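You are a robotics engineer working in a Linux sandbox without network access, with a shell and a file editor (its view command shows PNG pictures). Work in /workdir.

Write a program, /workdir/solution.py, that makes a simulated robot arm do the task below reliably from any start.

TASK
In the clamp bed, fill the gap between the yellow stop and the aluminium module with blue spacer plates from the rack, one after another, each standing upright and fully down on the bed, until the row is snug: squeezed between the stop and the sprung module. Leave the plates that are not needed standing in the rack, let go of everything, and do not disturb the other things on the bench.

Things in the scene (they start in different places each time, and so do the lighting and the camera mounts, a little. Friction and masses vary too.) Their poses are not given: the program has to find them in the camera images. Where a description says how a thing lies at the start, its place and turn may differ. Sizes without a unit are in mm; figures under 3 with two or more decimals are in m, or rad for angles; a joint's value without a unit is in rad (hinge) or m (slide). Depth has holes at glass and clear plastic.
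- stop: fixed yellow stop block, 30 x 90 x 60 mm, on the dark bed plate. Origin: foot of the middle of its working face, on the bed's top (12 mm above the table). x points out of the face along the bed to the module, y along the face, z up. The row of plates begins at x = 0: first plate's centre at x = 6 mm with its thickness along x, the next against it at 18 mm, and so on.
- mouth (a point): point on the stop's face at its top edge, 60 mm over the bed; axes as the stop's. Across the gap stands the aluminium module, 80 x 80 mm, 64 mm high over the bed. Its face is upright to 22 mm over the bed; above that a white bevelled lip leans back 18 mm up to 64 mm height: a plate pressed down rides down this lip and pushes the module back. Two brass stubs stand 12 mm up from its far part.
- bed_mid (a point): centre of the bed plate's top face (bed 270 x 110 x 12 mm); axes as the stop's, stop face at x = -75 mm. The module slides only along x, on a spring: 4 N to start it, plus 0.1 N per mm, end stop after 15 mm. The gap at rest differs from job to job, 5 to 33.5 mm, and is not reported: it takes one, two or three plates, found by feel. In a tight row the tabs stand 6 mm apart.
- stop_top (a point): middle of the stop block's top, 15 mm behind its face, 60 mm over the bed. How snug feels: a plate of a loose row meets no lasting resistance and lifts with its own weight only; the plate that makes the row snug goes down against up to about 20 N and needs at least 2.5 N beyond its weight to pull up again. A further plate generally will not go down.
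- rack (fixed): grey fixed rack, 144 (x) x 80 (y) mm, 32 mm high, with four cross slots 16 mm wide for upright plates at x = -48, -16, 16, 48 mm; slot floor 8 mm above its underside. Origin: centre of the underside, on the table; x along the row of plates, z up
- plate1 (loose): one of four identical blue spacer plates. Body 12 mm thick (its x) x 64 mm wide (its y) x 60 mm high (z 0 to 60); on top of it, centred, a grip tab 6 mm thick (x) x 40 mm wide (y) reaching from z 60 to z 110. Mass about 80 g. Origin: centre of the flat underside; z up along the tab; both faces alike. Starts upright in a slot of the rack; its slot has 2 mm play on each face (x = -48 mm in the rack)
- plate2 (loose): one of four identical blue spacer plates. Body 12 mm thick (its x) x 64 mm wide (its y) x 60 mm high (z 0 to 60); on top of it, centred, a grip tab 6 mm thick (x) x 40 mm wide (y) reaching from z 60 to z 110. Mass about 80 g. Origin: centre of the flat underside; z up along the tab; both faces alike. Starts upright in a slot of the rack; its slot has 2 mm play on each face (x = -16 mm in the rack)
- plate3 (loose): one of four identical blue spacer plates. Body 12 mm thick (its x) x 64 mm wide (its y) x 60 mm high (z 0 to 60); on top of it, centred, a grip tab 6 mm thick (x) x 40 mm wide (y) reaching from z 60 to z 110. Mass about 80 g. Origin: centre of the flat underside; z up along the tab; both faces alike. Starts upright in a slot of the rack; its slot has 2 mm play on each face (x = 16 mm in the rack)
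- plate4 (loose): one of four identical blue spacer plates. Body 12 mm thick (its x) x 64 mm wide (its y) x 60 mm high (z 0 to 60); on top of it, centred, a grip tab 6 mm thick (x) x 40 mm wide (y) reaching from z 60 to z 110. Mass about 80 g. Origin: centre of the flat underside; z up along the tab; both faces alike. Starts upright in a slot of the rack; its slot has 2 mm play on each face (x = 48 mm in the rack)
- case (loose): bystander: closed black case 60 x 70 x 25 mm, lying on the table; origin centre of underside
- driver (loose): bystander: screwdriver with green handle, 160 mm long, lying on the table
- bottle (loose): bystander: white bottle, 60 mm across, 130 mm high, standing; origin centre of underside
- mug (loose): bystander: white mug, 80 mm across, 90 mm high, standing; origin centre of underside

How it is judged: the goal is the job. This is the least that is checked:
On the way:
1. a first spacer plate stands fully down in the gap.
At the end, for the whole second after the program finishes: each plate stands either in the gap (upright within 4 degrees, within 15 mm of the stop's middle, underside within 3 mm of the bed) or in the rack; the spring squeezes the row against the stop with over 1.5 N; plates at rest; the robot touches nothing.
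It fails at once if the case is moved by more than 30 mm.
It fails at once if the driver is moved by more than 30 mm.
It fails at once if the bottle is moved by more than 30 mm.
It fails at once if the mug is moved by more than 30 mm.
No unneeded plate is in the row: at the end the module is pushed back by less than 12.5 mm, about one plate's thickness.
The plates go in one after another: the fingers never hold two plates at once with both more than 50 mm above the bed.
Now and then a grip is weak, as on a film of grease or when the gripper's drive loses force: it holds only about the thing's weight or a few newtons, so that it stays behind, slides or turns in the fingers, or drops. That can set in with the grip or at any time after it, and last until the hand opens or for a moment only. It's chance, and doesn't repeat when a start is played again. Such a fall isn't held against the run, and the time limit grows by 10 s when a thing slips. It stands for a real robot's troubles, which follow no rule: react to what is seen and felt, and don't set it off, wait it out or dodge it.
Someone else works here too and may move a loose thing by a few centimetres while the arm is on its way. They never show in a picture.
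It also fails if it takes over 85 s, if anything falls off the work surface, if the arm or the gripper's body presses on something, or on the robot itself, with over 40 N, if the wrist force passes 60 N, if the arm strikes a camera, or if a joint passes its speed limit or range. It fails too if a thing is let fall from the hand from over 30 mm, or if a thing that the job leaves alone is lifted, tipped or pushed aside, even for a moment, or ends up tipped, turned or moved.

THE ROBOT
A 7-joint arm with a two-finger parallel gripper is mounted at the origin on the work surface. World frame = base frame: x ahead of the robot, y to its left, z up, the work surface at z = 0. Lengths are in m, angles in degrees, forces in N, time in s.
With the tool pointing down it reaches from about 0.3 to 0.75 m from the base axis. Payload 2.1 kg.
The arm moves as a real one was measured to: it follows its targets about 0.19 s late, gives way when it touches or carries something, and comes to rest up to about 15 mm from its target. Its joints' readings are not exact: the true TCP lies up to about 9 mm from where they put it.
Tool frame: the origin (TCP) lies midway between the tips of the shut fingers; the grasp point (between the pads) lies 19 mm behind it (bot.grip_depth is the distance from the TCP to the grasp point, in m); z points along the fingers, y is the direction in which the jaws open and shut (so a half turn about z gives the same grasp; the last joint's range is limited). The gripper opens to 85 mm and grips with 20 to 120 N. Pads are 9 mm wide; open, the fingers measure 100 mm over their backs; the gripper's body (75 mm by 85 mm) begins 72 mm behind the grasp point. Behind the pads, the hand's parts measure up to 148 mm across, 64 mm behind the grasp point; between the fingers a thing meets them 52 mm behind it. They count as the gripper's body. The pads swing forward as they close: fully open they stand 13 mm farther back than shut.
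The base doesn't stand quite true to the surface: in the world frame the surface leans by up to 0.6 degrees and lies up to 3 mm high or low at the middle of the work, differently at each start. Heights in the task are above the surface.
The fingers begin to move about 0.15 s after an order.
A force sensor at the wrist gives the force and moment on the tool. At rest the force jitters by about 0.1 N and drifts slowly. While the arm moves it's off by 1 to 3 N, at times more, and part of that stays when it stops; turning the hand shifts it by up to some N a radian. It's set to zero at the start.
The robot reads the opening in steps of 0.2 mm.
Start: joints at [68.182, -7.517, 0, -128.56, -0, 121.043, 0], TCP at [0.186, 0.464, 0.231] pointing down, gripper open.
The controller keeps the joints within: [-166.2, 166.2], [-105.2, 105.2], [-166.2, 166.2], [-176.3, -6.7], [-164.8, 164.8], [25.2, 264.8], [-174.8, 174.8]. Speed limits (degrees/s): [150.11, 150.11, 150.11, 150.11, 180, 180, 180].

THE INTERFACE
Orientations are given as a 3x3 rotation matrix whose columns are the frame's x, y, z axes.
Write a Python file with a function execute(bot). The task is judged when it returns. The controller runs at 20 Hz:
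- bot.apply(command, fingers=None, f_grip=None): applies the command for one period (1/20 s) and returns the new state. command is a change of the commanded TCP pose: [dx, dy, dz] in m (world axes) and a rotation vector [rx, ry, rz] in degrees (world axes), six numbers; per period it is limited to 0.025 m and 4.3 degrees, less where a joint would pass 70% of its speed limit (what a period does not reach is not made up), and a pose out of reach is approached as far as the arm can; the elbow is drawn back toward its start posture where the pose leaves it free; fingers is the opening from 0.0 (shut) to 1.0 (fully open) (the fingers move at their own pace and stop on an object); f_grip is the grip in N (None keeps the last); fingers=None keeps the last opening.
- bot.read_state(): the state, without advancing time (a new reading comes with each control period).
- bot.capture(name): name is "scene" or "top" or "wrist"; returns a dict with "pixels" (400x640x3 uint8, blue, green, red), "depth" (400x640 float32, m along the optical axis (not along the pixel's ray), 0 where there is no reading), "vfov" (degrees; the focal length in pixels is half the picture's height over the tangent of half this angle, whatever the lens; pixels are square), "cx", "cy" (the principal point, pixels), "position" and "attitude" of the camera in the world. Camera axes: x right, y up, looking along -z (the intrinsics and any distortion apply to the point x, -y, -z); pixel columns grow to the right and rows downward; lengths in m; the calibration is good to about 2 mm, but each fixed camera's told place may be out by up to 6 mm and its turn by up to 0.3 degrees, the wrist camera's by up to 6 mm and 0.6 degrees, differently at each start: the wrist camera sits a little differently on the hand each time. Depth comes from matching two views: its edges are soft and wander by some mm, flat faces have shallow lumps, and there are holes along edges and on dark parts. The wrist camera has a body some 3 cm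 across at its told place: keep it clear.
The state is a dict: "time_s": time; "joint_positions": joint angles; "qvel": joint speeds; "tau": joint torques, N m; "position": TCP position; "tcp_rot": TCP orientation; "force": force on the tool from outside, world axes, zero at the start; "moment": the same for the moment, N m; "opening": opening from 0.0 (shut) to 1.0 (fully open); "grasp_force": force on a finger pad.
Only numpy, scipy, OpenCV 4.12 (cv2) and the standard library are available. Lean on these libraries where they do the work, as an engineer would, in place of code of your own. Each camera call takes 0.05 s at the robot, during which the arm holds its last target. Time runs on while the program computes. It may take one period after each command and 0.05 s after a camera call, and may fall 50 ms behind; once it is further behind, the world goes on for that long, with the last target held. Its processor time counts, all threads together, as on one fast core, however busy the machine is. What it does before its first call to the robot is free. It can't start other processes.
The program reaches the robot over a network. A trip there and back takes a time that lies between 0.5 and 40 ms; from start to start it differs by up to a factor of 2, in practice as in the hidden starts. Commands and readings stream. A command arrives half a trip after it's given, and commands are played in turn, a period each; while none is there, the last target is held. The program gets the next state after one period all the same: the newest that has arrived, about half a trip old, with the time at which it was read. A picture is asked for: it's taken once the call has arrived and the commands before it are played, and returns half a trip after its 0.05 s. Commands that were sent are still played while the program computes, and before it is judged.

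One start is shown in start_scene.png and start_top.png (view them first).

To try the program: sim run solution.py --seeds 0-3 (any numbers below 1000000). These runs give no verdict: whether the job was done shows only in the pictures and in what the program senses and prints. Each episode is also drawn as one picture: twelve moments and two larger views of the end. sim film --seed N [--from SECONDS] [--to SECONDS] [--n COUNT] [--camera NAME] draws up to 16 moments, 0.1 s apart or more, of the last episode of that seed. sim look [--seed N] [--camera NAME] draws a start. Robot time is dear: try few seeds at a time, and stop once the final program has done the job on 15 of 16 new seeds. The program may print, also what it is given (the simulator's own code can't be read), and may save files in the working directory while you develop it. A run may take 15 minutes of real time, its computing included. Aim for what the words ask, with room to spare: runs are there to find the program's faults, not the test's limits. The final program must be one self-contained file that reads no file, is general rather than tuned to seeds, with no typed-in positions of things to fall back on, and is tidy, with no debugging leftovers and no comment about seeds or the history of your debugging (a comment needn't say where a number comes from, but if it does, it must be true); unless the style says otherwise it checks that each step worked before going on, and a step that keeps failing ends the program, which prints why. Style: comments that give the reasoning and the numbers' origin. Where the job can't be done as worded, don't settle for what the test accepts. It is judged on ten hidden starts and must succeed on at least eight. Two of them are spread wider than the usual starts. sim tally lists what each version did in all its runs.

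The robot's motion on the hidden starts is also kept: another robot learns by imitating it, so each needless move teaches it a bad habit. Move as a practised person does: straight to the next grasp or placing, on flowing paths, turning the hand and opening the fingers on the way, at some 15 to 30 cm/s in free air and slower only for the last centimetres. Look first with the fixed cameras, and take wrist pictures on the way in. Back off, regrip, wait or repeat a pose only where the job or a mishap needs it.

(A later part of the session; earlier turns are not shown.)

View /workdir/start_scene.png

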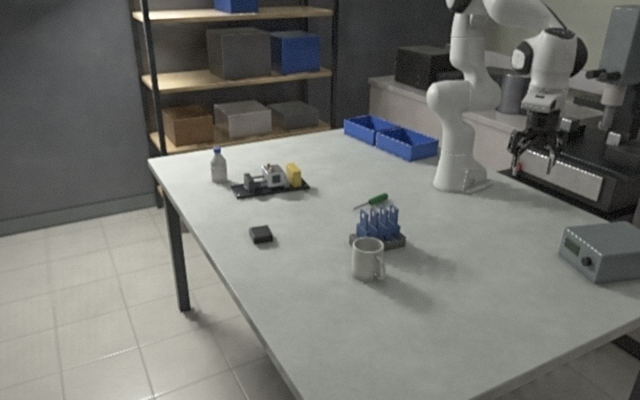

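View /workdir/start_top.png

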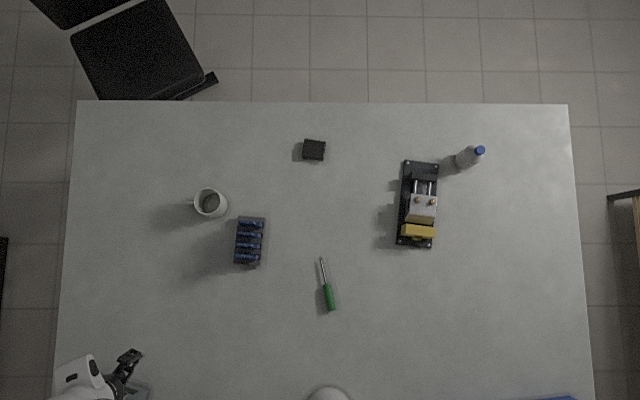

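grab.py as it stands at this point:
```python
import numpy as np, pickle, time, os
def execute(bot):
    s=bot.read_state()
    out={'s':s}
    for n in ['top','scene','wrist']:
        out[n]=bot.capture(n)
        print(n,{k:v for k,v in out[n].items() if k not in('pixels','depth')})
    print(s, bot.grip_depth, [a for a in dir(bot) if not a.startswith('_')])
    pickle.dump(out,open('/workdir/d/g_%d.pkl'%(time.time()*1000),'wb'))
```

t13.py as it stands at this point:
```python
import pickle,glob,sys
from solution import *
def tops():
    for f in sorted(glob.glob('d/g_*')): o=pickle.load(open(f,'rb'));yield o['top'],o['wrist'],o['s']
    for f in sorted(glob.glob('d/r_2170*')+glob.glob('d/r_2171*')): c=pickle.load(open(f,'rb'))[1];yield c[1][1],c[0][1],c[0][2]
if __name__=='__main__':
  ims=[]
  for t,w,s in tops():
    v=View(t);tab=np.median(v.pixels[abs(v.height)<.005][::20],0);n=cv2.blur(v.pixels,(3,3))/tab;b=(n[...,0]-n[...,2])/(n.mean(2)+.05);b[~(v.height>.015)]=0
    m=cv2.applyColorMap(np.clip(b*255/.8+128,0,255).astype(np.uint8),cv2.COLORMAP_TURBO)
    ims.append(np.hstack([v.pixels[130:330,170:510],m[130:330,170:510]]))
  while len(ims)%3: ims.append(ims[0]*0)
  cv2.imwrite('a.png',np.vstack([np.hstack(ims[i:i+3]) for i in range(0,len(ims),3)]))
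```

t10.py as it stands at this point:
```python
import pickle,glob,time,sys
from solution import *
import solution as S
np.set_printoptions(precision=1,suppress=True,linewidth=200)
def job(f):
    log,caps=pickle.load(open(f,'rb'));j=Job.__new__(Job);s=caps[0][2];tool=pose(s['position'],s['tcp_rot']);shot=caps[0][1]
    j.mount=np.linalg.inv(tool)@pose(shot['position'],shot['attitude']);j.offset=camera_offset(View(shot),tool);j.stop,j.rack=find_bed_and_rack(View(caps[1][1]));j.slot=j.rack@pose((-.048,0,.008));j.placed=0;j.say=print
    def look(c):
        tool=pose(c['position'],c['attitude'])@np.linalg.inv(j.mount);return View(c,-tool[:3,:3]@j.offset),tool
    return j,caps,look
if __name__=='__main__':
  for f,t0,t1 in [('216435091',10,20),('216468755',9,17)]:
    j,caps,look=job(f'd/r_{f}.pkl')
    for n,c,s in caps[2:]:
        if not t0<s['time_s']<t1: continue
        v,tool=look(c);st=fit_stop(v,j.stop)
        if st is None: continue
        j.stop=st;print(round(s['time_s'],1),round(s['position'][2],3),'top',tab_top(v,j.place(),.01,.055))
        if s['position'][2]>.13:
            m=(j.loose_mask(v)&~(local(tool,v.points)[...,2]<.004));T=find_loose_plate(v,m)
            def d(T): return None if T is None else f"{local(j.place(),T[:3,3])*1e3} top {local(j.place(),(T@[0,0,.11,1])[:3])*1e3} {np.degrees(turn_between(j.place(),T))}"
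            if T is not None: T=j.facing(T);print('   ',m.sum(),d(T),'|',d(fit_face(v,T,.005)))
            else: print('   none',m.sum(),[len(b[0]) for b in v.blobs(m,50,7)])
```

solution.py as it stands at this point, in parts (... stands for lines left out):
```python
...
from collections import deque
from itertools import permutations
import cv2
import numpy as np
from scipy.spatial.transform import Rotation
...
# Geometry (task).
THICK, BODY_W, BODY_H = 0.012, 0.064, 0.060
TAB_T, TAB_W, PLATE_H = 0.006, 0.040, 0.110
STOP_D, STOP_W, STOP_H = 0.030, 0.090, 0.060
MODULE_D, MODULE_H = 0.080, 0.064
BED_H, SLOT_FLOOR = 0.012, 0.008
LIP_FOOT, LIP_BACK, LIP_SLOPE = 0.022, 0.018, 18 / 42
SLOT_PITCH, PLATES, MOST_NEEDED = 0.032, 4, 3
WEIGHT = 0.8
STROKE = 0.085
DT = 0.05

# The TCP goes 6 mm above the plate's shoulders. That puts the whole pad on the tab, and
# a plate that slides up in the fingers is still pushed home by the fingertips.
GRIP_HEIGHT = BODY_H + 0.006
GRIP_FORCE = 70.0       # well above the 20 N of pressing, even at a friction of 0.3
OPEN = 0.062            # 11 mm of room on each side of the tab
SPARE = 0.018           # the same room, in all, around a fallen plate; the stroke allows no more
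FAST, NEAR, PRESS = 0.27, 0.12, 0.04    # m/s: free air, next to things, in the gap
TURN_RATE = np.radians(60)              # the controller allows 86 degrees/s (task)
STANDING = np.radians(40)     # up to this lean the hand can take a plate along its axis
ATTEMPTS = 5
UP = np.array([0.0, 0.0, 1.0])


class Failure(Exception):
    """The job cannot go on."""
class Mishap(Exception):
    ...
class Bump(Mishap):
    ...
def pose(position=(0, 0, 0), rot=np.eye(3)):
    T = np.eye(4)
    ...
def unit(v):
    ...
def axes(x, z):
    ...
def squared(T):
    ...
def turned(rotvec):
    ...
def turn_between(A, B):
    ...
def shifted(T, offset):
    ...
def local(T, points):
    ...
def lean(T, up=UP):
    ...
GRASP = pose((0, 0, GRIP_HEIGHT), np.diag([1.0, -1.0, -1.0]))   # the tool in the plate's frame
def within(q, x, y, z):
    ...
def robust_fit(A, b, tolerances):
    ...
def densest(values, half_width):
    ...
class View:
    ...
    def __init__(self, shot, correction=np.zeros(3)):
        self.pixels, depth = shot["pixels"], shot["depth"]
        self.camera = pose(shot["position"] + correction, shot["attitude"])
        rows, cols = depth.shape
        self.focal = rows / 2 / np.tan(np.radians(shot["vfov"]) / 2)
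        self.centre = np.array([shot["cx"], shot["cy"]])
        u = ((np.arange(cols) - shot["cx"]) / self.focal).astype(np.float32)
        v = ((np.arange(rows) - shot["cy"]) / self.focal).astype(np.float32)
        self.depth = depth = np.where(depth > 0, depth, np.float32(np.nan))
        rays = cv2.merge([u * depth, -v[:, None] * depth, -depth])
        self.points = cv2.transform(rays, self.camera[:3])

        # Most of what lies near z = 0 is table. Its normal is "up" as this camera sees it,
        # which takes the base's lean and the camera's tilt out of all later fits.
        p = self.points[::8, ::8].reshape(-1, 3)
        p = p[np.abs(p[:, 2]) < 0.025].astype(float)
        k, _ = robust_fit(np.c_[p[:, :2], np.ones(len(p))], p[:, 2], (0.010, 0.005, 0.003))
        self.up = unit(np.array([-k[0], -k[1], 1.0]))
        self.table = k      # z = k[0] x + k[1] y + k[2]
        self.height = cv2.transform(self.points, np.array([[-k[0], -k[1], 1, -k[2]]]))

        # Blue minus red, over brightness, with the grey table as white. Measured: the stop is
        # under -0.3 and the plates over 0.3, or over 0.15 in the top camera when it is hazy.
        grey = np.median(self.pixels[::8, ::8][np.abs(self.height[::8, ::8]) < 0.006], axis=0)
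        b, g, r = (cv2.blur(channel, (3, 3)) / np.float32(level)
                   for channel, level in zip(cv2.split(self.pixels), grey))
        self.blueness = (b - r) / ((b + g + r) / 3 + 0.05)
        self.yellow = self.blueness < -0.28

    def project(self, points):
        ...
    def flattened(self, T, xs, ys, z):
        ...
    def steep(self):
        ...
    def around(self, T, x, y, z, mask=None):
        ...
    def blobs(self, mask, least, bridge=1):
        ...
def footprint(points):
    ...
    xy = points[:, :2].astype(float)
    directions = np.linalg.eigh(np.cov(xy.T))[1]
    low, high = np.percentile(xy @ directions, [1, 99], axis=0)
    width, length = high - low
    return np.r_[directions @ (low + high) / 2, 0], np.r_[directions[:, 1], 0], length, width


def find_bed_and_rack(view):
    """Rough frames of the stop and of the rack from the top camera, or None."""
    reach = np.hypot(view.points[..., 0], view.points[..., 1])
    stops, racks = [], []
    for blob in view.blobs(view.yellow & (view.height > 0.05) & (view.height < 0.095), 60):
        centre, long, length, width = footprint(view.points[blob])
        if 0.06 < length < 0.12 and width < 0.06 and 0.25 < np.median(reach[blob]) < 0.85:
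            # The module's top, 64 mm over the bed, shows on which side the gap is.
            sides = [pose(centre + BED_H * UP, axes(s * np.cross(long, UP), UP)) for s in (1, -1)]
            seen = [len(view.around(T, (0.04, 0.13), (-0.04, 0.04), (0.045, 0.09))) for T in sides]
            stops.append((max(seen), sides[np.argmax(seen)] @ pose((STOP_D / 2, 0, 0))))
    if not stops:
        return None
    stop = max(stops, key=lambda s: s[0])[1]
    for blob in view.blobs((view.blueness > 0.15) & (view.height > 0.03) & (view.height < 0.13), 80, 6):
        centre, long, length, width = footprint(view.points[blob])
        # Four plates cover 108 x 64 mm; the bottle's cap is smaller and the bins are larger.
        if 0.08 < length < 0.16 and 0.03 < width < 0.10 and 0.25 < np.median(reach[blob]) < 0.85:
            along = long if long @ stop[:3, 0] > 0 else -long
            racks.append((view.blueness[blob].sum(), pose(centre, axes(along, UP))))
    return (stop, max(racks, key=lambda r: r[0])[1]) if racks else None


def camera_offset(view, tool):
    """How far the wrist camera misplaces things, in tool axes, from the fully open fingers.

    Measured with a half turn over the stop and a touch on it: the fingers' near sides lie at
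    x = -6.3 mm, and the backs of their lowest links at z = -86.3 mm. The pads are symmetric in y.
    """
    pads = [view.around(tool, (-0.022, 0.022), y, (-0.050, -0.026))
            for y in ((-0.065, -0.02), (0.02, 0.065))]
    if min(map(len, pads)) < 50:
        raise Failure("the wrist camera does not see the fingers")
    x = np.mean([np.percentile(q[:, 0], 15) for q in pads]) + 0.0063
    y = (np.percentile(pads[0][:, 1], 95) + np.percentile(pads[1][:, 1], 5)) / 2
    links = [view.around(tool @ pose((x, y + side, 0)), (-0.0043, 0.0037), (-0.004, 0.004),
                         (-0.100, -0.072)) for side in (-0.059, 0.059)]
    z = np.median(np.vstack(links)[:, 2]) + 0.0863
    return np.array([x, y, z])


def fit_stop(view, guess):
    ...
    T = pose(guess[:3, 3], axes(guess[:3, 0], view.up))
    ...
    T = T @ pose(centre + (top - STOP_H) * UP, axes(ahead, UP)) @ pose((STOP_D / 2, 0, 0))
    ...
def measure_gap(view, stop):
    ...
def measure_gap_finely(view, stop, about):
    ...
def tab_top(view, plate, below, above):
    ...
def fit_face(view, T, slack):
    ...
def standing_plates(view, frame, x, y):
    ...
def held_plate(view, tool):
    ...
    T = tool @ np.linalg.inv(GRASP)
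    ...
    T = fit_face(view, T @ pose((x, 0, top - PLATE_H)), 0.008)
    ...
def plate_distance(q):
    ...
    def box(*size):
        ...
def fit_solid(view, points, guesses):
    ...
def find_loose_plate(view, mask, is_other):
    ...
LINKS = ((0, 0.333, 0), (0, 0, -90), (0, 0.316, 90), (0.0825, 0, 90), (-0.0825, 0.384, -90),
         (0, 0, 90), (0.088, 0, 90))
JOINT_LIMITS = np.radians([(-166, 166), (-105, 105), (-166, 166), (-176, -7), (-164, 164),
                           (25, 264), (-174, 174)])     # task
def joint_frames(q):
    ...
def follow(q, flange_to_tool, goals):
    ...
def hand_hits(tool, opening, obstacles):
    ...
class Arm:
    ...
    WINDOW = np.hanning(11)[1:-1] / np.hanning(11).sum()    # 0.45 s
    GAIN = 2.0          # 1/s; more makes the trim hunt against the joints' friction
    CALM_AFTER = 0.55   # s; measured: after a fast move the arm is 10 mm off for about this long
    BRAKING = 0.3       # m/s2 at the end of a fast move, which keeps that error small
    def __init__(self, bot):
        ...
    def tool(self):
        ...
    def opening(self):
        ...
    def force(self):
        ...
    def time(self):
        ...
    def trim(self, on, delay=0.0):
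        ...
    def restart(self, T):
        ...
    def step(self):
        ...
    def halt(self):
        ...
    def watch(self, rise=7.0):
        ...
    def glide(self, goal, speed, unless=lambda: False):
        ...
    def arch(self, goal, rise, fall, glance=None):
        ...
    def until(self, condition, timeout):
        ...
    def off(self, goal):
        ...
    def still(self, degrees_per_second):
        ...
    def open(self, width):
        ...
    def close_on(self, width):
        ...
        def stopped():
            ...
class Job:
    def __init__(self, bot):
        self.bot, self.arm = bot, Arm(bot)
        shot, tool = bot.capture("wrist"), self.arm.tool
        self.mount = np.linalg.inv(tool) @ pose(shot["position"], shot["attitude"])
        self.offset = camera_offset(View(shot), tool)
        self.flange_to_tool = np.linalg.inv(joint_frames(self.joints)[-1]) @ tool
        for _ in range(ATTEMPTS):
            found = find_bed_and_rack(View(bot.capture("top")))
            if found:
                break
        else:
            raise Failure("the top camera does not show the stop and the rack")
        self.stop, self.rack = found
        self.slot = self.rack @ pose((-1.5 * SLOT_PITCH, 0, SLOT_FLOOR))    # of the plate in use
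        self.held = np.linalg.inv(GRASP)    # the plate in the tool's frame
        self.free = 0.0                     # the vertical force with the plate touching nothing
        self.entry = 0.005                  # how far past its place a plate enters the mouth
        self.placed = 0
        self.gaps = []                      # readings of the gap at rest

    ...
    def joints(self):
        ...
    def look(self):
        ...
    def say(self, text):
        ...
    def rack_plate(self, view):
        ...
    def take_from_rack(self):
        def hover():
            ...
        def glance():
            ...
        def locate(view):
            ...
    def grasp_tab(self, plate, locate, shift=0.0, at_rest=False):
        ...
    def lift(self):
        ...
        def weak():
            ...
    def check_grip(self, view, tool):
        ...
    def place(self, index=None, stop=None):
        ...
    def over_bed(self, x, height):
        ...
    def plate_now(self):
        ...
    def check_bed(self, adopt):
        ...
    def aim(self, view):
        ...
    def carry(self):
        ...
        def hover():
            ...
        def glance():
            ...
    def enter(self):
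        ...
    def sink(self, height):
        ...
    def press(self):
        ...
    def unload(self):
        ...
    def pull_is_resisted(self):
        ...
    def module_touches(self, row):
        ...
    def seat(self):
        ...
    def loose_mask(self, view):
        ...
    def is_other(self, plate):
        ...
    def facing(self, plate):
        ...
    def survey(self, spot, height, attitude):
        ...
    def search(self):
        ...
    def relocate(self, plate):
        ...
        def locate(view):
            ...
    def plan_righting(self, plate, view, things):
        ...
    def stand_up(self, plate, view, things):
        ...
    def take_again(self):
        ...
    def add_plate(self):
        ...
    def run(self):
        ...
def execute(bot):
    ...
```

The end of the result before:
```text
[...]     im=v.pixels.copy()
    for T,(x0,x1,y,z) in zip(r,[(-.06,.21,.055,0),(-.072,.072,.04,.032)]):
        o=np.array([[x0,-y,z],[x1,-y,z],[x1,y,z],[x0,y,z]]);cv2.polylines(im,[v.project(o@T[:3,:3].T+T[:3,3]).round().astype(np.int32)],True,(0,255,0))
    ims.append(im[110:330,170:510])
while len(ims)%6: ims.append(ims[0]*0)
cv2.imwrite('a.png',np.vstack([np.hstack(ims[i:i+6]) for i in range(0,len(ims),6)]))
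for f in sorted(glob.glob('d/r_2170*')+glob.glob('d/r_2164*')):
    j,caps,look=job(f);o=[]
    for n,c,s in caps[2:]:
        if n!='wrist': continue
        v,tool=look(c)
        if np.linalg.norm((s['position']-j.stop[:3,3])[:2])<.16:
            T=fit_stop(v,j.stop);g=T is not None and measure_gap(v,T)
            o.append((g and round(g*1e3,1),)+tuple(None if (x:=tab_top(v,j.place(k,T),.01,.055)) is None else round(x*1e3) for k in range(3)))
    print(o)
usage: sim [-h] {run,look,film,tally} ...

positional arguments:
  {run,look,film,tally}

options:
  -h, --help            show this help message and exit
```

```bash
cd /workdir && sim run grab.py --seeds 115 >/dev/null; cat > t15.py <<'E'
from t13 import *
ims=[]
T=list(tops())
import glob
n=len(glob.glob('d/g_*'));order=[n-1]+list(range(0,n-1))+list(range(n,len(T)))
for i in order[:20]:
    v=View(T[i][0]);h=np.nan_to_num(v.height,nan=-.02)
    m=cv2.applyColorMap(np.clip((h+.02)*255/.16,0,255).astype(np.uint8),cv2.COLORMAP_TURBO)
    ims.append(m[100:320,160:500])
cv2.imwrite('a.png',np.vstack([np.hstack(ims[i:i+4]) for i in range(0,len(ims),4)]))
print(len(T))
E
python3 t15.py
```

View /workdir/a.png

```text
33
```

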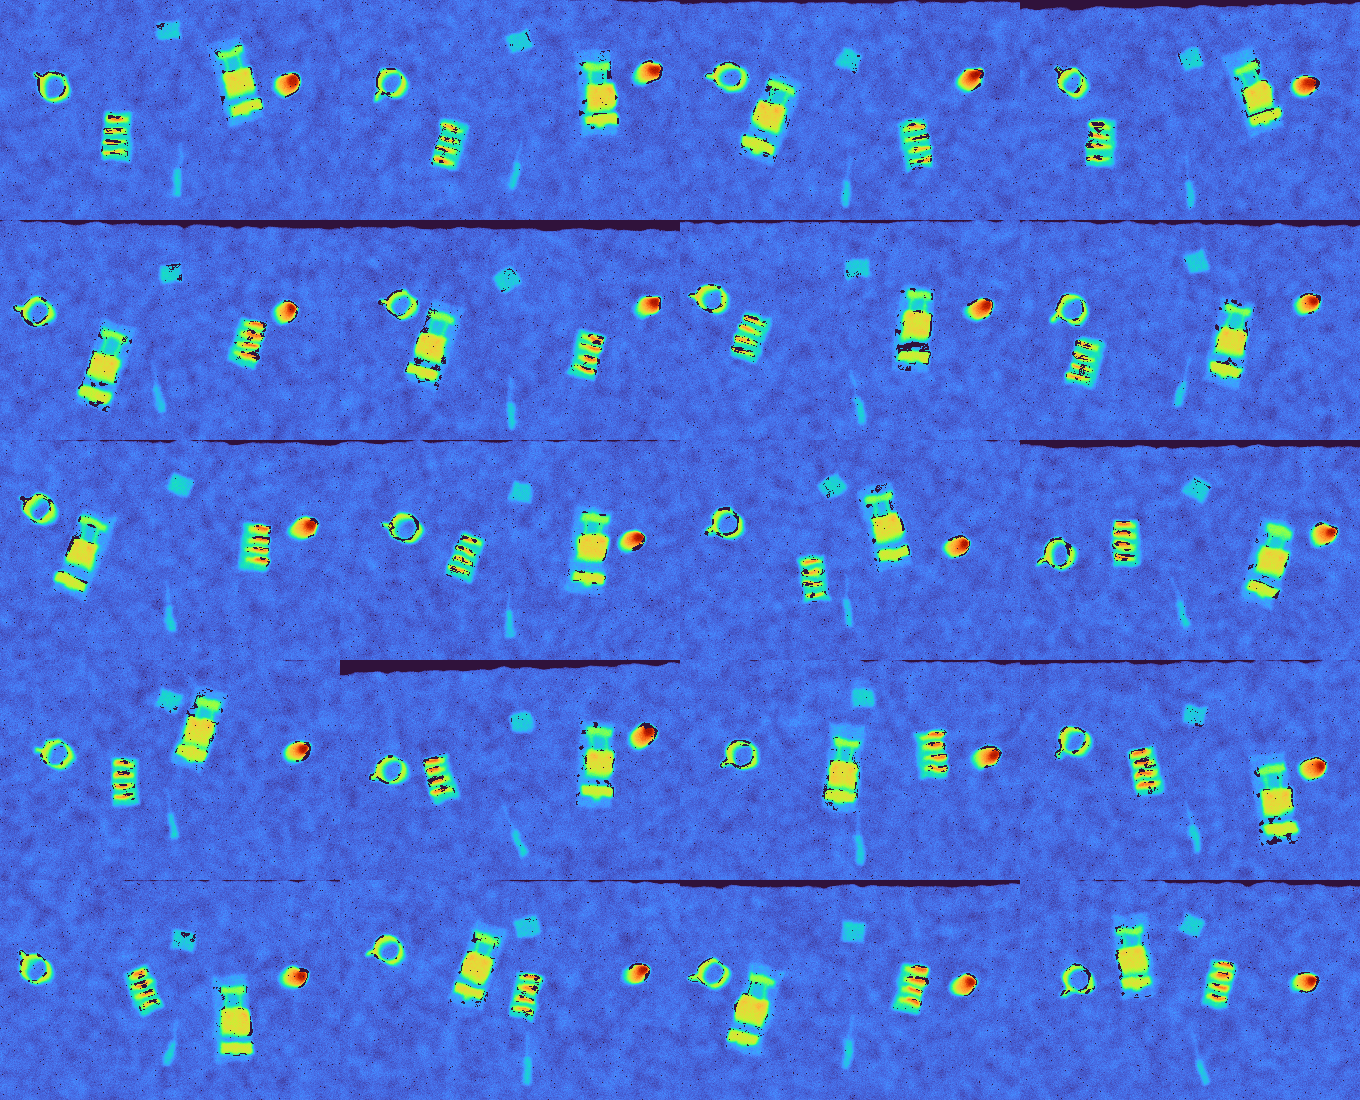

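```bash
cd /workdir && cat > t16.py <<'E'
from t13 import *
from t10 import job
np.set_printoptions(precision=2,suppress=True,linewidth=200)
for t,w,s in tops():
    v=View(t);r=find_bed_and_rack(v)
    if r is None: print('none');continue
    o=[]
    for T,box in zip(r,[((-.025,-.005),(-.04,.04),(.045,.075)),((-.055,.055),(-.028,.028),(.055,.13))]):
        m=within(local(T,v.points),*box);o.append(np.percentile(v.blueness[m],[10,50,90]))
    print(*o,[round(np.degrees(np.arctan2(T[1,0],T[0,0]))) for T in r])
print('wrist')
res=[]
for f in sorted(glob.glob('d/r_21[789]*')):
    try: j,caps,look=job(f)
    except Exception as e: print(e);continue
    o=[]
    for n,c,s in caps[2:]:
        if n!='wrist': continue
        v,tool=look(c)
        if np.linalg.norm((s['position']-j.stop[:3,3])[:2])<.16:
            T=fit_stop(v,j.stop)
            if T is None: o.append(np.nan);continue
            m=within(local(T,v.points),(-.026,-.004),(-.04,.04),(.055,.065));o.append(np.percentile(v.blueness[m],90))
    print(np.array(o))
E
python3 t16.py
```

```text
[-0.58 -0.54 -0.47] [0.39 0.44 0.52] [6, -13]
[-0.56 -0.53 -0.46] [0.37 0.48 0.63] [-18, 14]
[-0.57 -0.55 -0.48] [0.34 0.44 0.51] [17, -7]
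[-0.67 -0.64 -0.53] [0.26 0.38 0.55] [-15, -17]
[-0.59 -0.56 -0.48] [0.35 0.47 0.63] [-15, -13]
[-0.57 -0.55 -0.46] [0.4  0.48 0.55] [-4, -18]
[-0.62 -0.59 -0.5 ] [0.33 0.41 0.49] [-14, -15]
[-0.52 -0.49 -0.42] [0.19 0.24 0.28] [-24, -5]
[-0.51 -0.48 -0.41] [0.18 0.27 0.31] [-8, -23]
[-0.6  -0.57 -0.49] [0.37 0.44 0.53] [12, 9]
[-0.51 -0.47 -0.42] [0.23 0.29 0.34] [-19, 2]
[-0.54 -0.52 -0.44] [0.35 0.41 0.47] [-16, 2]
[-0.57 -0.55 -0.48] [0.39 0.53 0.63] [-5, 12]
[-0.55 -0.52 -0.47] [0.15 0.21 0.24] [-5, 3]
[-0.61 -0.58 -0.51] [0.34 0.46 0.69] [3, 12]
[-0.45 -0.42 -0.37] [0.35 0.46 0.53] [-1, 21]
[-0.58 -0.54 -0.46] [0.31 0.43 0.56] [-16, -11]
[-0.53 -0.51 -0.44] [0.24 0.33 0.4 ] [-13, -14]
[-0.61 -0.58 -0.53] [0.21 0.27 0.33] [5, -12]
[-0.42 -0.39 -0.36] [0.33 0.44 0.5 ] [2, -14]
[-0.52 -0.5  -0.39] [0.21 0.25 0.29] [-6, 11]
[-0.63 -0.59 -0.51] [0.34 0.42 0.62] [-9, -10]
[-0.56 -0.54 -0.48] [0.3  0.38 0.44] [6, -15]
[-0.58 -0.55 -0.47] [0.22 0.42 0.53] [-19, 13]
[-0.58 -0.54 -0.47] [0.3  0.42 0.5 ] [-4, -10]
[-0.58 -0.54 -0.47] [0.24 0.38 0.48] [-9, -7]
none
[-0.55 -0.52 -0.44] [0.13 0.18 0.22] [-5, -10]
[-0.59 -0.56 -0.49] [0.32 0.46 0.56] [-10, 13]
[-0.58 -0.55 -0.45] [0.33 0.44 0.58] [12, -4]
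[-0.6  -0.57 -0.47] [0.37 0.45 0.52] [10, 20]
[-0.52 -0.48 -0.41] [0.22 0.34 0.4 ] [-16, 13]
[-0.6  -0.56 -0.46] [0.35 0.5  0.61] [-18, -13]
wrist
[]
[-0.56 -0.66 -0.65 -0.65 -0.59 -0.66 -0.64 -0.66]
[-0.59 -0.6  -0.61 -0.59 -0.6  -0.61 -0.61 -0.6  -0.61]
[-0.56 -0.6  -0.58 -0.58 -0.55 -0.58 -0.6  -0.6 ]
[-0.58 -0.55 -0.54 -0.57 -0.59 -0.57 -0.53 -0.53 -0.59 -0.58 -0.54 -0.56]
[-0.55 -0.54 -0.5  -0.51 -0.61 -0.58 -0.49 -0.57 -0.56 -0.56 -0.56]
[-0.66 -0.63 -0.6  -0.62 -0.62]
[-0.68 -0.66 -0.6  -0.61 -0.67 -0.68 -0.64 -0.64 -0.66 -0.68 -0.65 -0.68]
[-0.59 -0.55 -0.54 -0.57 -0.6  -0.57 -0.57 -0.57 -0.53 -0.53 -0.57 -0.57 -0.54 -0.53 -0.57 -0.57 -0.53 -0.54]
[-0.6  -0.62 -0.58 -0.6 ]
[-0.53 -0.61 -0.62 -0.62 -0.52 -0.6  -0.62 -0.61 -0.49 -0.59 -0.61 -0.6 ]
[-0.58 -0.55 -0.54 -0.57 -0.59 -0.57 -0.53 -0.53 -0.59 -0.58 -0.53 -0.56]
[  nan   nan -0.65 -0.66 -0.64 -0.64 -0.61 -0.65 -0.63 -0.66]
[-0.66 -0.66 -0.64 -0.65]
[-0.58 -0.59 -0.6  -0.6  -0.57 -0.59 -0.6  -0.6 ]
[-0.58 -0.55 -0.54 -0.57 -0.59 -0.57 -0.53 -0.54 -0.58 -0.58 -0.53 -0.57]
[-0.66 -0.66 -0.65 -0.65 -0.65 -0.66]
[-0.59 -0.6  -0.61 -0.58 -0.6  -0.61 -0.61 -0.6  -0.61]
[-0.62 -0.64 -0.64 -0.64 -0.64 -0.64 -0.64 -0.65 -0.65 -0.65 -0.63 -0.63 -0.65 -0.62 -0.62 -0.61 -0.64 -0.63 -0.63 -0.59 -0.64 -0.63 -0.64]
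[-0.62 -0.64 -0.64 -0.63 -0.63 -0.6  -0.64 -0.63 -0.63 -0.59 -0.64 -0.63 -0.64]
[-0.58 -0.55 -0.54 -0.57 -0.59 -0.57 -0.57 -0.55 -0.53 -0.53 -0.53 -0.57 -0.55 -0.53 -0.53 -0.59 -0.58 -0.54 -0.57]
[-0.59 -0.6  -0.61 -0.59 -0.6  -0.61 -0.61 -0.62   nan -0.58 -0.61 -0.59 -0.6 ]
[-0.57 -0.6  -0.58 -0.58 -0.55 -0.59 -0.59 -0.59 -0.6  -0.6 ]
```

```bash
cd /workdir && cp solution.py v3.py && python3 - <<'E'
s=open('solution.py').read()
a=s.index('def find_bed_and_rack(view):');b=s.index('def camera_offset(')
s=s[:a]+'''def find_stop(view):
    """Rough frame of the stop from the top camera, or None."""
    block = (view.height > 0.05) & (view.height < 0.095)
    # Glare pales the stop, so a fainter yellow is tried if the usual one shows nothing.
    for yellow in (view.yellow, view.blueness < -0.14):
        stops = []
        for blob in view.blobs(yellow & block, 60):
            centre, long, length, width = footprint(view.points[blob])
            if 0.06 < length < 0.12 and width < 0.06 and REACH[0] < np.linalg.norm(centre) < REACH[1]:
                # The module's top, 64 mm over the bed, shows on which side the gap is.
                for side in (1, -1):
                    T = pose(centre + BED_H * UP, axes(side * np.cross(long, UP), UP))
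                    seen = len(view.around(T, (0.04, 0.13), (-0.04, 0.04), (0.045, 0.09)))
                    stops.append((seen, T @ pose((STOP_D / 2, 0, 0))))
        if stops:
            return max(stops, key=lambda s: s[0])[1]
    return None


def find_rack(view, stop):
    """Rough frame of the rack from the top camera, or None.

    From above, glare can turn the plates grey, so the rack is found by its outline: a filled
    rectangle with low ground around it, in a map of what stands over 20 mm high.
    """
    cell, rim = 0.005, 0.015
    p = view.points[(view.height > 0.02) & (view.height < 0.13)]
    p = p[~within(local(stop, p), (-0.06, 0.21), (-0.055, 0.055), (-1, 1))]     # the bed
    xs, ys = np.arange(0, REACH[1], cell), np.arange(-REACH[1], REACH[1], cell)
    tall = (np.histogram2d(p[:, 0], p[:, 1], (xs, ys))[0] > 0).astype(np.float32)
    tall = cv2.morphologyEx(tall, cv2.MORPH_CLOSE, np.ones((3, 3), np.uint8))   # holes in the depth

    grid = np.stack(np.meshgrid(*[np.arange(-20, 21) * cell] * 2, 0, indexing="ij"), -1)[:, :, 0]
    fits = []
    for yaw in np.radians(range(-90, 90, 4)):
        rot = stop[:3, :3] @ turned(yaw * UP)
        outside = (np.abs(grid @ rot)[..., :2] - (RACK_L / 2, RACK_W / 2)).max(-1)
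        body, ring = outside < 0, (outside > 0) & (outside < rim)
        scores = cv2.filter2D(tall, -1, body / body.sum() - ring / ring.sum())
        _, score, _, (j, i) = cv2.minMaxLoc(scores)
        fits.append((score, pose((xs[i] + cell / 2, ys[j] + cell / 2, 0), rot)))
    score, rack = max(fits, key=lambda f: f[0])
    return rack if score > 0.6 else None


'''+s[b:]
s=s.replace("""SLOT_PITCH, PLATES, MOST_NEEDED = 0.032, 4, 3
""","""RACK_L, RACK_W = 0.144, 0.080
SLOT_PITCH, PLATES, MOST_NEEDED = 0.032, 4, 3
""")
s=s.replace("""STANDING = np.radians(40) ""","""REACH = (0.25, 0.85)          # where things are looked for: the arm's reach and a margin
STANDING = np.radians(40) """)
s=s.replace("""            found = find_bed_and_rack(View(bot.capture("top")))
            if found:
                break
        else:
            raise Failure("the top camera does not show the stop and the rack")
        self.stop, self.rack = found
""","""            view = View(bot.capture("top"))
            self.stop = find_stop(view)
            self.rack = None if self.stop is None else find_rack(view, self.stop)
            if self.rack is not None:
                break
        else:
            raise Failure("the top camera does not show the stop and the rack")
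""")
s=s.replace("""Measured: the stop is
        # under -0.3 and the plates over 0.3, or over 0.15 in the top camera when it is hazy.""","""Measured: the stop is
        # under -0.3, and the plates are over 0.3 where there is no glare on them.""")
open('solution.py','w').write(s)
E
cat > t17.py <<'E'
from t13 import *
import v3,time,solution
src=open('solution.py').read().replace("return rack if score > 0.6 else None","return rack,score").replace("    p = p[~within(local(stop, p)","    if DROP is not None: p=p[~within(local(DROP,p),(-.08,.08),(-.05,.05),(-1,1))]\n    p = p[~within(local(stop, p)")
ns={'DROP':None};exec(src,ns)
np.set_printoptions(precision=1,suppress=True,linewidth=200)
ims=[]
for t,w,s in tops():
    v=View(t);t0=time.process_time();st=find_stop(v);ns['DROP']=None;r,sc=ns['find_rack'](v,st);dt=time.process_time()-t0
    ns['DROP']=r;r2,sc2=ns['find_rack'](v,st)
    old=v3.find_bed_and_rack(v)
    y=v.yellow;v.yellow=y&False;st2=find_stop(v)
    d=lambda A,B:(local(A,B[:3,3])[:2]*1e3,round(np.degrees(turn_between(A,B)[2]),1))
    print(round(sc,2),round(sc2,2),r2[:2,3]*1e3,round(dt,3),old and d(old[1],r),'stop',old and np.allclose(old[0],st),st2 is not None and d(st,st2))
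    im=v.pixels.copy()
    for T,(x0,x1,y,z) in zip((st,r),[(-.06,.21,.055,0),(-.072,.072,.04,.032)]):
        o=np.array([[x0,-y,z],[x1,-y,z],[x1,y,z],[x0,y,z]]);cv2.polylines(im,[v.project(o@T[:3,:3].T+T[:3,3]).round().astype(np.int32)],True,(0,255,0))
    ims.append(im[110:330,170:510])
while len(ims)%6: ims.append(ims[0]*0)
cv2.imwrite('a.png',np.vstack([np.hstack(ims[i:i+6]) for i in range(0,len(ims),6)]))
E
python3 t17.py
```

View /workdir/a.png

```text
0.88 0.41 [842.5  -2.5] 0.312 (array([ 3.8, -1.4]), np.float64(0.7)) stop True (array([-0., -0.]), np.float64(0.1))
0.83 0.53 [697.5 372.5] 0.301 (array([6.5, 0. ]), np.float64(-6.6)) stop True (array([-0. ,  0.5]), np.float64(-0.3))
0.87 0.46 [687.5 382.5] 0.289 (array([2.7, 4.8]), np.float64(5.4)) stop True (array([ 0.1, -0.6]), np.float64(0.4))
0.76 0.44 [647.5 407.5] 0.298 (array([-3.7, -1.2]), np.float64(-0.2)) stop True (array([0., 0.]), np.float64(0.0))
0.87 0.41 [672.5 357.5] 0.291 (array([ 0.5, -0.7]), np.float64(-0.5)) stop True (array([0., 0.]), np.float64(0.0))
0.79 0.44 [687.5 437.5] 0.288 (array([-0. ,  3.6]), np.float64(-0.6)) stop True (array([0., 0.]), np.float64(0.0))
0.87 0.61 [842.5 -17.5] 0.296 (array([3.1, 0.6]), np.float64(-1.0)) stop True (array([ 0. , -0.3]), np.float64(0.2))
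0.76 0.44 [707.5 442.5] 0.307 (array([-0.2,  2.5]), np.float64(-4.9)) stop True (array([0.1, 1.6]), np.float64(0.4))
0.87 0.47 [662.5 347.5] 0.305 (array([-1. ,  4.1]), np.float64(4.7)) stop True (array([ 0.2, -1.3]), np.float64(1.5))
0.88 0.4 [637.5 397.5] 0.309 (array([ 2.1, -1.5]), np.float64(1.0)) stop True (array([0., 0.]), np.float64(0.0))
0.86 0.52 [842.5 -17.5] 0.308 (array([0.7, 4.5]), np.float64(1.5)) stop True (array([ 0.1, -0.1]), np.float64(-0.5))
0.95 0.49 [617.5 382.5] 0.31 (array([2. , 1.2]), np.float64(0.8)) stop True (array([2. , 0.1]), np.float64(0.5))
0.8 0.46 [602.5 382.5] 0.305 (array([-3.5, -1.6]), np.float64(5.1)) stop True (array([0., 0.]), np.float64(0.0))
0.74 0.58 [837.5  -7.5] 0.305 (array([-0.8, -5.6]), np.float64(-2.0)) stop True (array([0., 0.]), np.float64(0.0))
0.8 0.43 [682.5 372.5] 0.303 (array([-2.6,  2.8]), np.float64(0.7)) stop True (array([0., 0.]), np.float64(0.0))
0.87 0.48 [642.5 402.5] 0.31 (array([0.7, 1. ]), np.float64(0.2)) stop True (array([ 0.2, -3.1]), np.float64(-0.4))
0.87 0.43 [692.5 392.5] 0.308 (array([2., 2.]), np.float64(1.0)) stop True (array([0., 0.]), np.float64(0.0))
0.78 0.44 [657.5 407.5] 0.305 (array([-1.4,  0.5]), np.float64(-1.1)) stop True (array([0., 0.]), np.float64(0.0))
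0.89 0.34 [602.5 362.5] 0.313 (array([0.3, 2.4]), np.float64(-1.6)) stop True (array([0., 0.]), np.float64(0.0))
0.86 0.6 [842.5  57.5] 0.31 (array([5. , 1.6]), np.float64(-1.4)) stop True (array([ 2.5, -0.6]), np.float64(2.7))
0.81 0.66 [   2.5 -692.5] 0.308 (array([ 1.5, -0. ]), np.float64(0.3)) stop True (array([-0.1,  0.1]), np.float64(-0.7))
0.87 0.44 [622.5 412.5] 0.311 (array([0.7, 0.7]), np.float64(-0.7)) stop True (array([0., 0.]), np.float64(0.0))
0.82 0.45 [657.5 407.5] 0.309 (array([-1.5,  1. ]), np.float64(-0.6)) stop True (array([0., 0.]), np.float64(0.0))
0.85 0.48 [612.5 447.5] 0.305 (array([-1.7, -4.7]), np.float64(5.6)) stop True (array([ 0. , -0.5]), np.float64(-0.0))
0.87 0.53 [842.5  37.5] 0.277 (array([5.1, 0.5]), np.float64(0.0)) stop True (array([0., 0.]), np.float64(0.0))
0.77 0.41 [662.5 457.5] 0.21 (array([ 4.2, -1.7]), np.float64(0.2)) stop True (array([0. , 1.4]), np.float64(0.3))
0.88 0.59 [832.5  12.5] 0.21 None stop None (array([0., 0.]), np.float64(0.0))
0.89 0.44 [637.5 402.5] 0.31 (array([3. , 2.7]), np.float64(2.4)) stop True (array([0., 0.]), np.float64(0.0))
0.84 0.41 [632.5 392.5] 0.302 (array([ 3.8, -0.4]), np.float64(-1.1)) stop True (array([-0., -1.]), np.float64(0.3))
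0.78 0.44 [687.5 352.5] 0.302 (array([-0.5, -2.3]), np.float64(2.7)) stop True (array([0., 0.]), np.float64(0.0))
0.87 0.38 [682.5 392.5] 0.292 (array([-1.5,  1. ]), np.float64(-0.3)) stop True (array([ 0.2, -1.9]), np.float64(0.7))
0.8 0.56 [842.5 -47.5] 0.299 (array([ 1.2, -0.8]), np.float64(1.0)) stop True (array([0.1, 0.3]), np.float64(-0.3))
0.78 0.46 [562.5 387.5] 0.304 (array([4.1, 0.2]), np.float64(-2.7)) stop True (array([-0.1,  0.1]), np.float64(-0.2))
```

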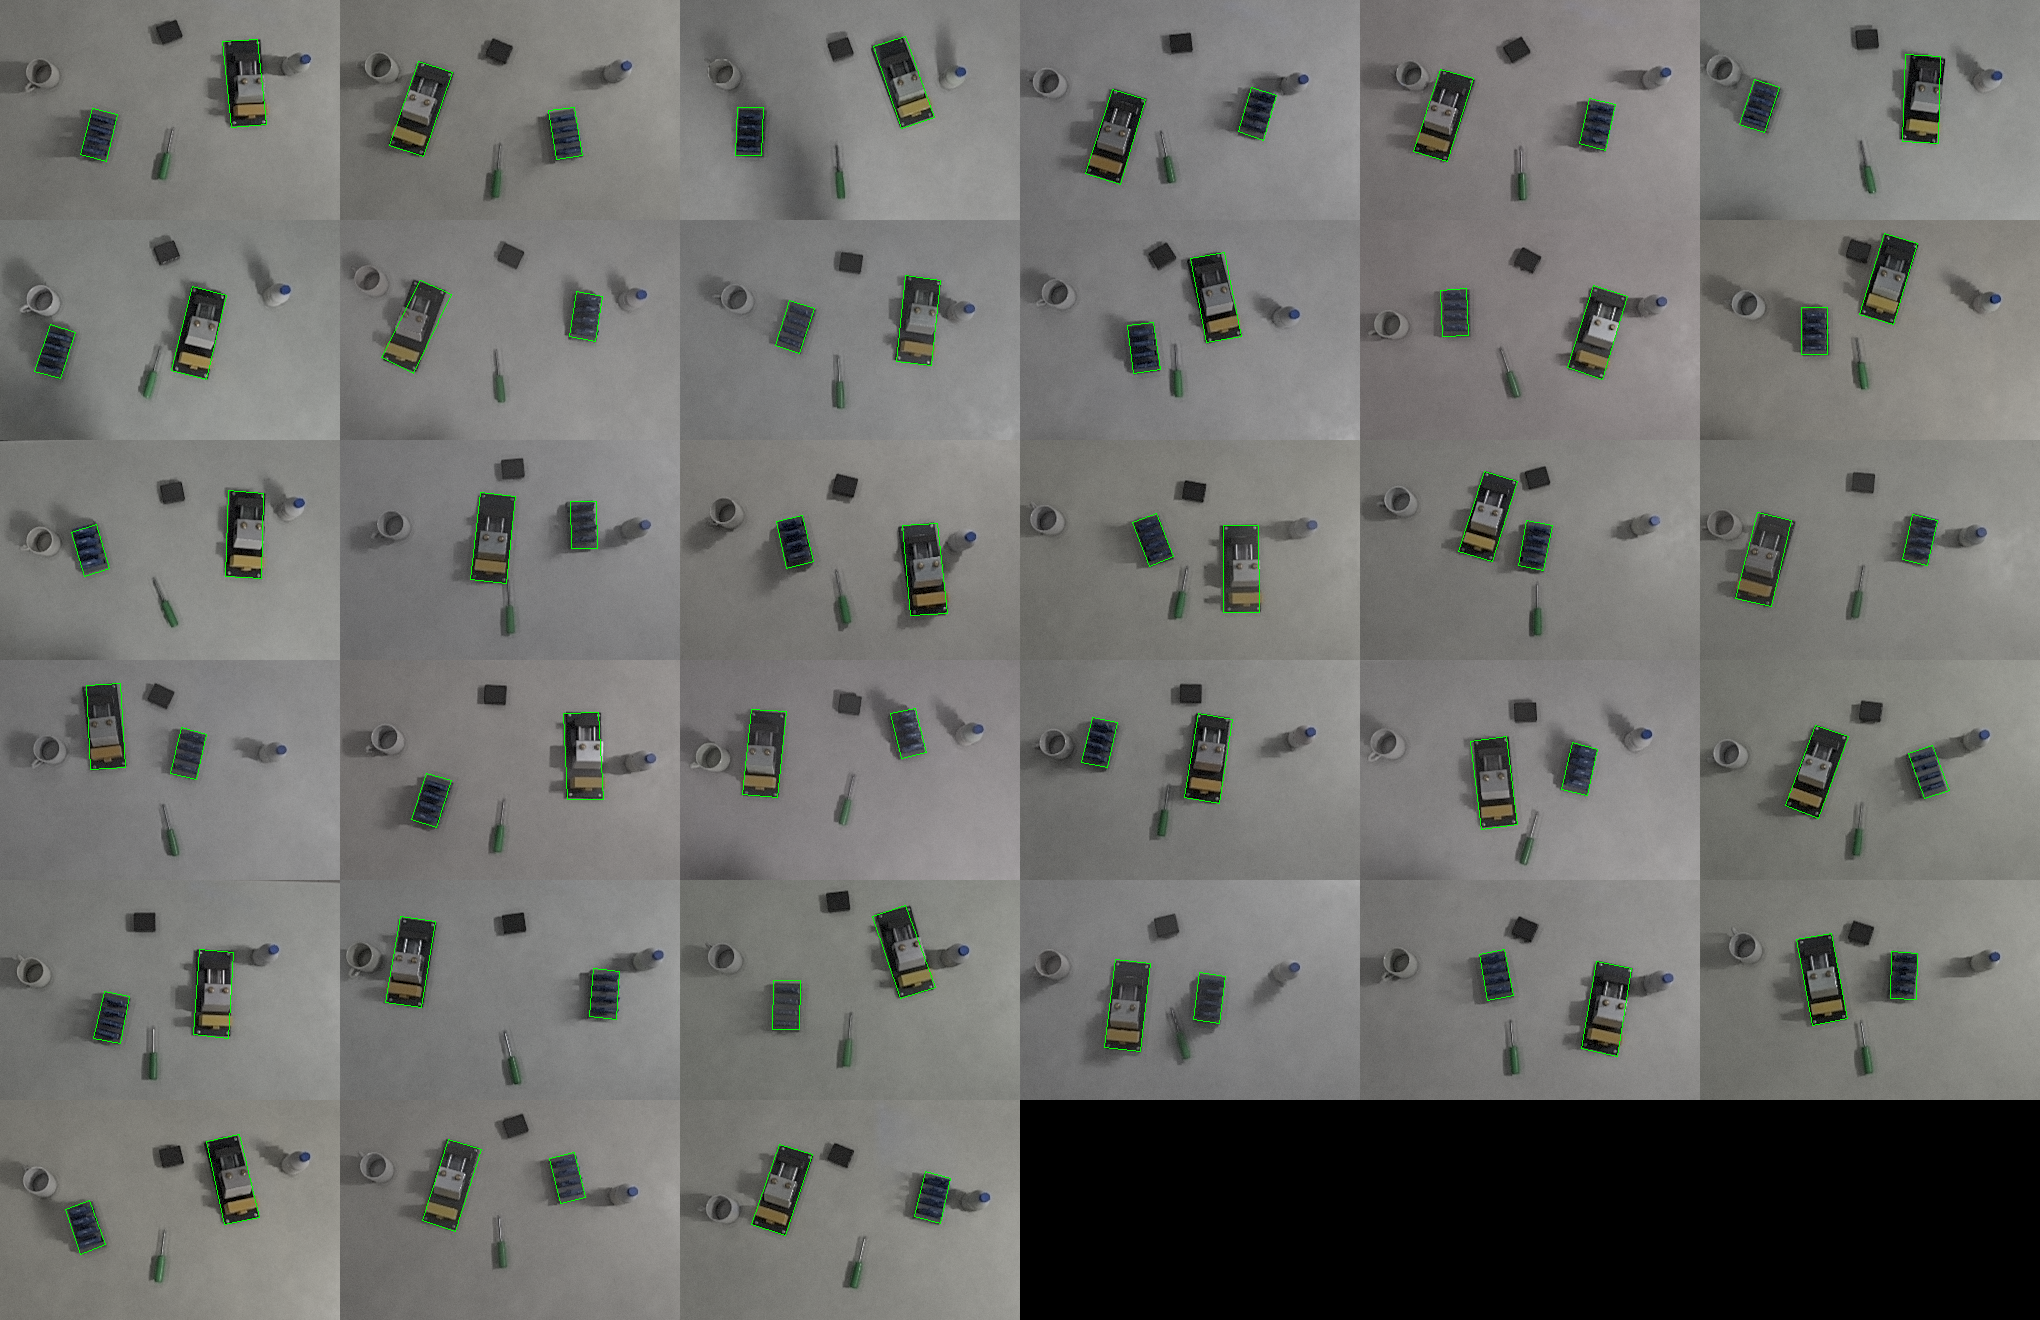

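```bash
cd /workdir && python3 - <<'E'
s=open('solution.py').read()
s=s.replace("""    xs, ys = np.arange(0, REACH[1], cell), np.arange(-REACH[1], REACH[1], cell)
""","""    xs, ys = np.arange(0.1, REACH[1], cell), np.arange(-0.75, 0.75, cell)       # ahead of the base
""")
s=s.replace("""    for yaw in np.radians(range(-90, 90, 4)):
""","""    for yaw in np.radians(range(-90, 90, 6)):       # the wrist camera refines the turn
""")
s=s.replace("""        scores = cv2.filter2D(tall, -1, body / body.sum() - ring / ring.sum())
""","""        template = (body / body.sum() - ring / ring.sum()).astype(np.float32)
        scores = cv2.filter2D(tall, -1, template, borderType=cv2.BORDER_CONSTANT)
""")
open('solution.py','w').write(s)
E
python3 t17.py | cut -c1-100
```

```text
0.88 0.4 [632.5 392.5] 0.161 (array([ 3.8, -1.4]), np.float64(0.7)) stop True (array([-0., -0.]), np
0.82 0.52 [697.5 372.5] 0.164 (array([6.5, 0. ]), np.float64(-2.6)) stop True (array([-0. ,  0.5]), 
0.87 0.46 [687.5 382.5] 0.17 (array([2.7, 4.8]), np.float64(5.4)) stop True (array([ 0.1, -0.6]), np
0.75 0.44 [647.5 412.5] 0.174 (array([-3.7, -1.2]), np.float64(1.8)) stop True (array([0., 0.]), np.
0.89 0.41 [677.5 362.5] 0.18 (array([ 0.5, -0.7]), np.float64(-2.5)) stop True (array([0., 0.]), np.
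0.79 0.44 [687.5 437.5] 0.171 (array([-0. ,  3.6]), np.float64(1.4)) stop True (array([0., 0.]), np.
0.84 0.36 [637.5 367.5] 0.161 (array([3.1, 0.6]), np.float64(1.0)) stop True (array([ 0. , -0.3]), n
0.75 0.44 [702.5 437.5] 0.16 (array([ 0.2, -2.4]), np.float64(5.1)) stop True (array([0.1, 1.6]), np
0.86 0.46 [657.5 337.5] 0.171 (array([-1. ,  4.1]), np.float64(2.7)) stop True (array([ 0.2, -1.3]),
0.88 0.39 [637.5 397.5] 0.178 (array([ 2.1, -1.5]), np.float64(3.0)) stop True (array([0., 0.]), np.
0.83 0.46 [ 652.5 -402.5] 0.172 (array([0.7, 4.5]), np.float64(3.5)) stop True (array([ 0.1, -0.1]),
0.95 0.49 [612.5 377.5] 0.178 (array([2. , 1.2]), np.float64(0.8)) stop True (array([2. , 0.1]), np.
0.79 0.45 [602.5 397.5] 0.173 (array([-3.5, -1.6]), np.float64(7.1)) stop True (array([0., 0.]), np.
0.74 0.42 [612.5 372.5] 0.17 (array([-0.8, -5.6]), np.float64(-2.0)) stop True (array([0., 0.]), np.
0.81 0.43 [687.5 377.5] 0.173 (array([2.3, 1.8]), np.float64(2.7)) stop True (array([0., 0.]), np.fl
0.86 0.47 [637.5 397.5] 0.174 (array([0.7, 1. ]), np.float64(2.2)) stop True (array([ 0.2, -3.1]), n
0.87 0.43 [692.5 392.5] 0.174 (array([2., 2.]), np.float64(1.0)) stop True (array([0., 0.]), np.floa
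0.77 0.44 [657.5 407.5] 0.174 (array([-1.4,  0.5]), np.float64(0.9)) stop True (array([0., 0.]), np.
0.89 0.34 [612.5 372.5] 0.173 (array([0.3, 2.4]), np.float64(-1.6)) stop True (array([0., 0.]), np.f
0.86 0.37 [642.5 382.5] 0.173 (array([5. , 1.6]), np.float64(-1.4)) stop True (array([ 2.5, -0.6]), 
0.81 0.49 [587.5 412.5] 0.172 (array([ 1.5, -0. ]), np.float64(0.3)) stop True (array([-0.1,  0.1]),
0.84 0.44 [622.5 412.5] 0.174 (array([0.7, 0.7]), np.float64(1.3)) stop True (array([0., 0.]), np.fl
0.81 0.45 [657.5 412.5] 0.174 (array([-1.5,  1. ]), np.float64(-2.6)) stop True (array([0., 0.]), np
0.86 0.48 [612.5 447.5] 0.176 (array([-0.5,  0.2]), np.float64(3.6)) stop True (array([ 0. , -0.5]),
0.87 0.4 [622.5 382.5] 0.173 (array([5.1, 0.5]), np.float64(0.0)) stop True (array([0., 0.]), np.flo
0.77 0.41 [ 642.5 -417.5] 0.172 (array([ 4.2, -1.7]), np.float64(-1.8)) stop True (array([0. , 1.4])
0.88 0.38 [ 632.5 -342.5] 0.17 None stop None (array([0., 0.]), np.float64(0.0))
0.87 0.44 [637.5 402.5] 0.171 (array([3. , 2.7]), np.float64(4.4)) stop True (array([0., 0.]), np.fl
0.84 0.41 [632.5 392.5] 0.171 (array([ 3.8, -0.4]), np.float64(0.9)) stop True (array([-0., -1.]), n
0.77 0.44 [687.5 352.5] 0.174 (array([ 4.5, -1.9]), np.float64(-1.3)) stop True (array([0., 0.]), np
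0.86 0.38 [677.5 397.5] 0.171 (array([-1.5,  1. ]), np.float64(-4.3)) stop True (array([ 0.2, -1.9])
0.8 0.48 [667.5 392.5] 0.171 (array([ 1.2, -0.8]), np.float64(1.0)) stop True (array([0.1, 0.3]), np
0.78 0.46 [562.5 387.5] 0.176 (array([4.1, 0.2]), np.float64(1.3)) stop True (array([-0.1,  0.1]), n
```

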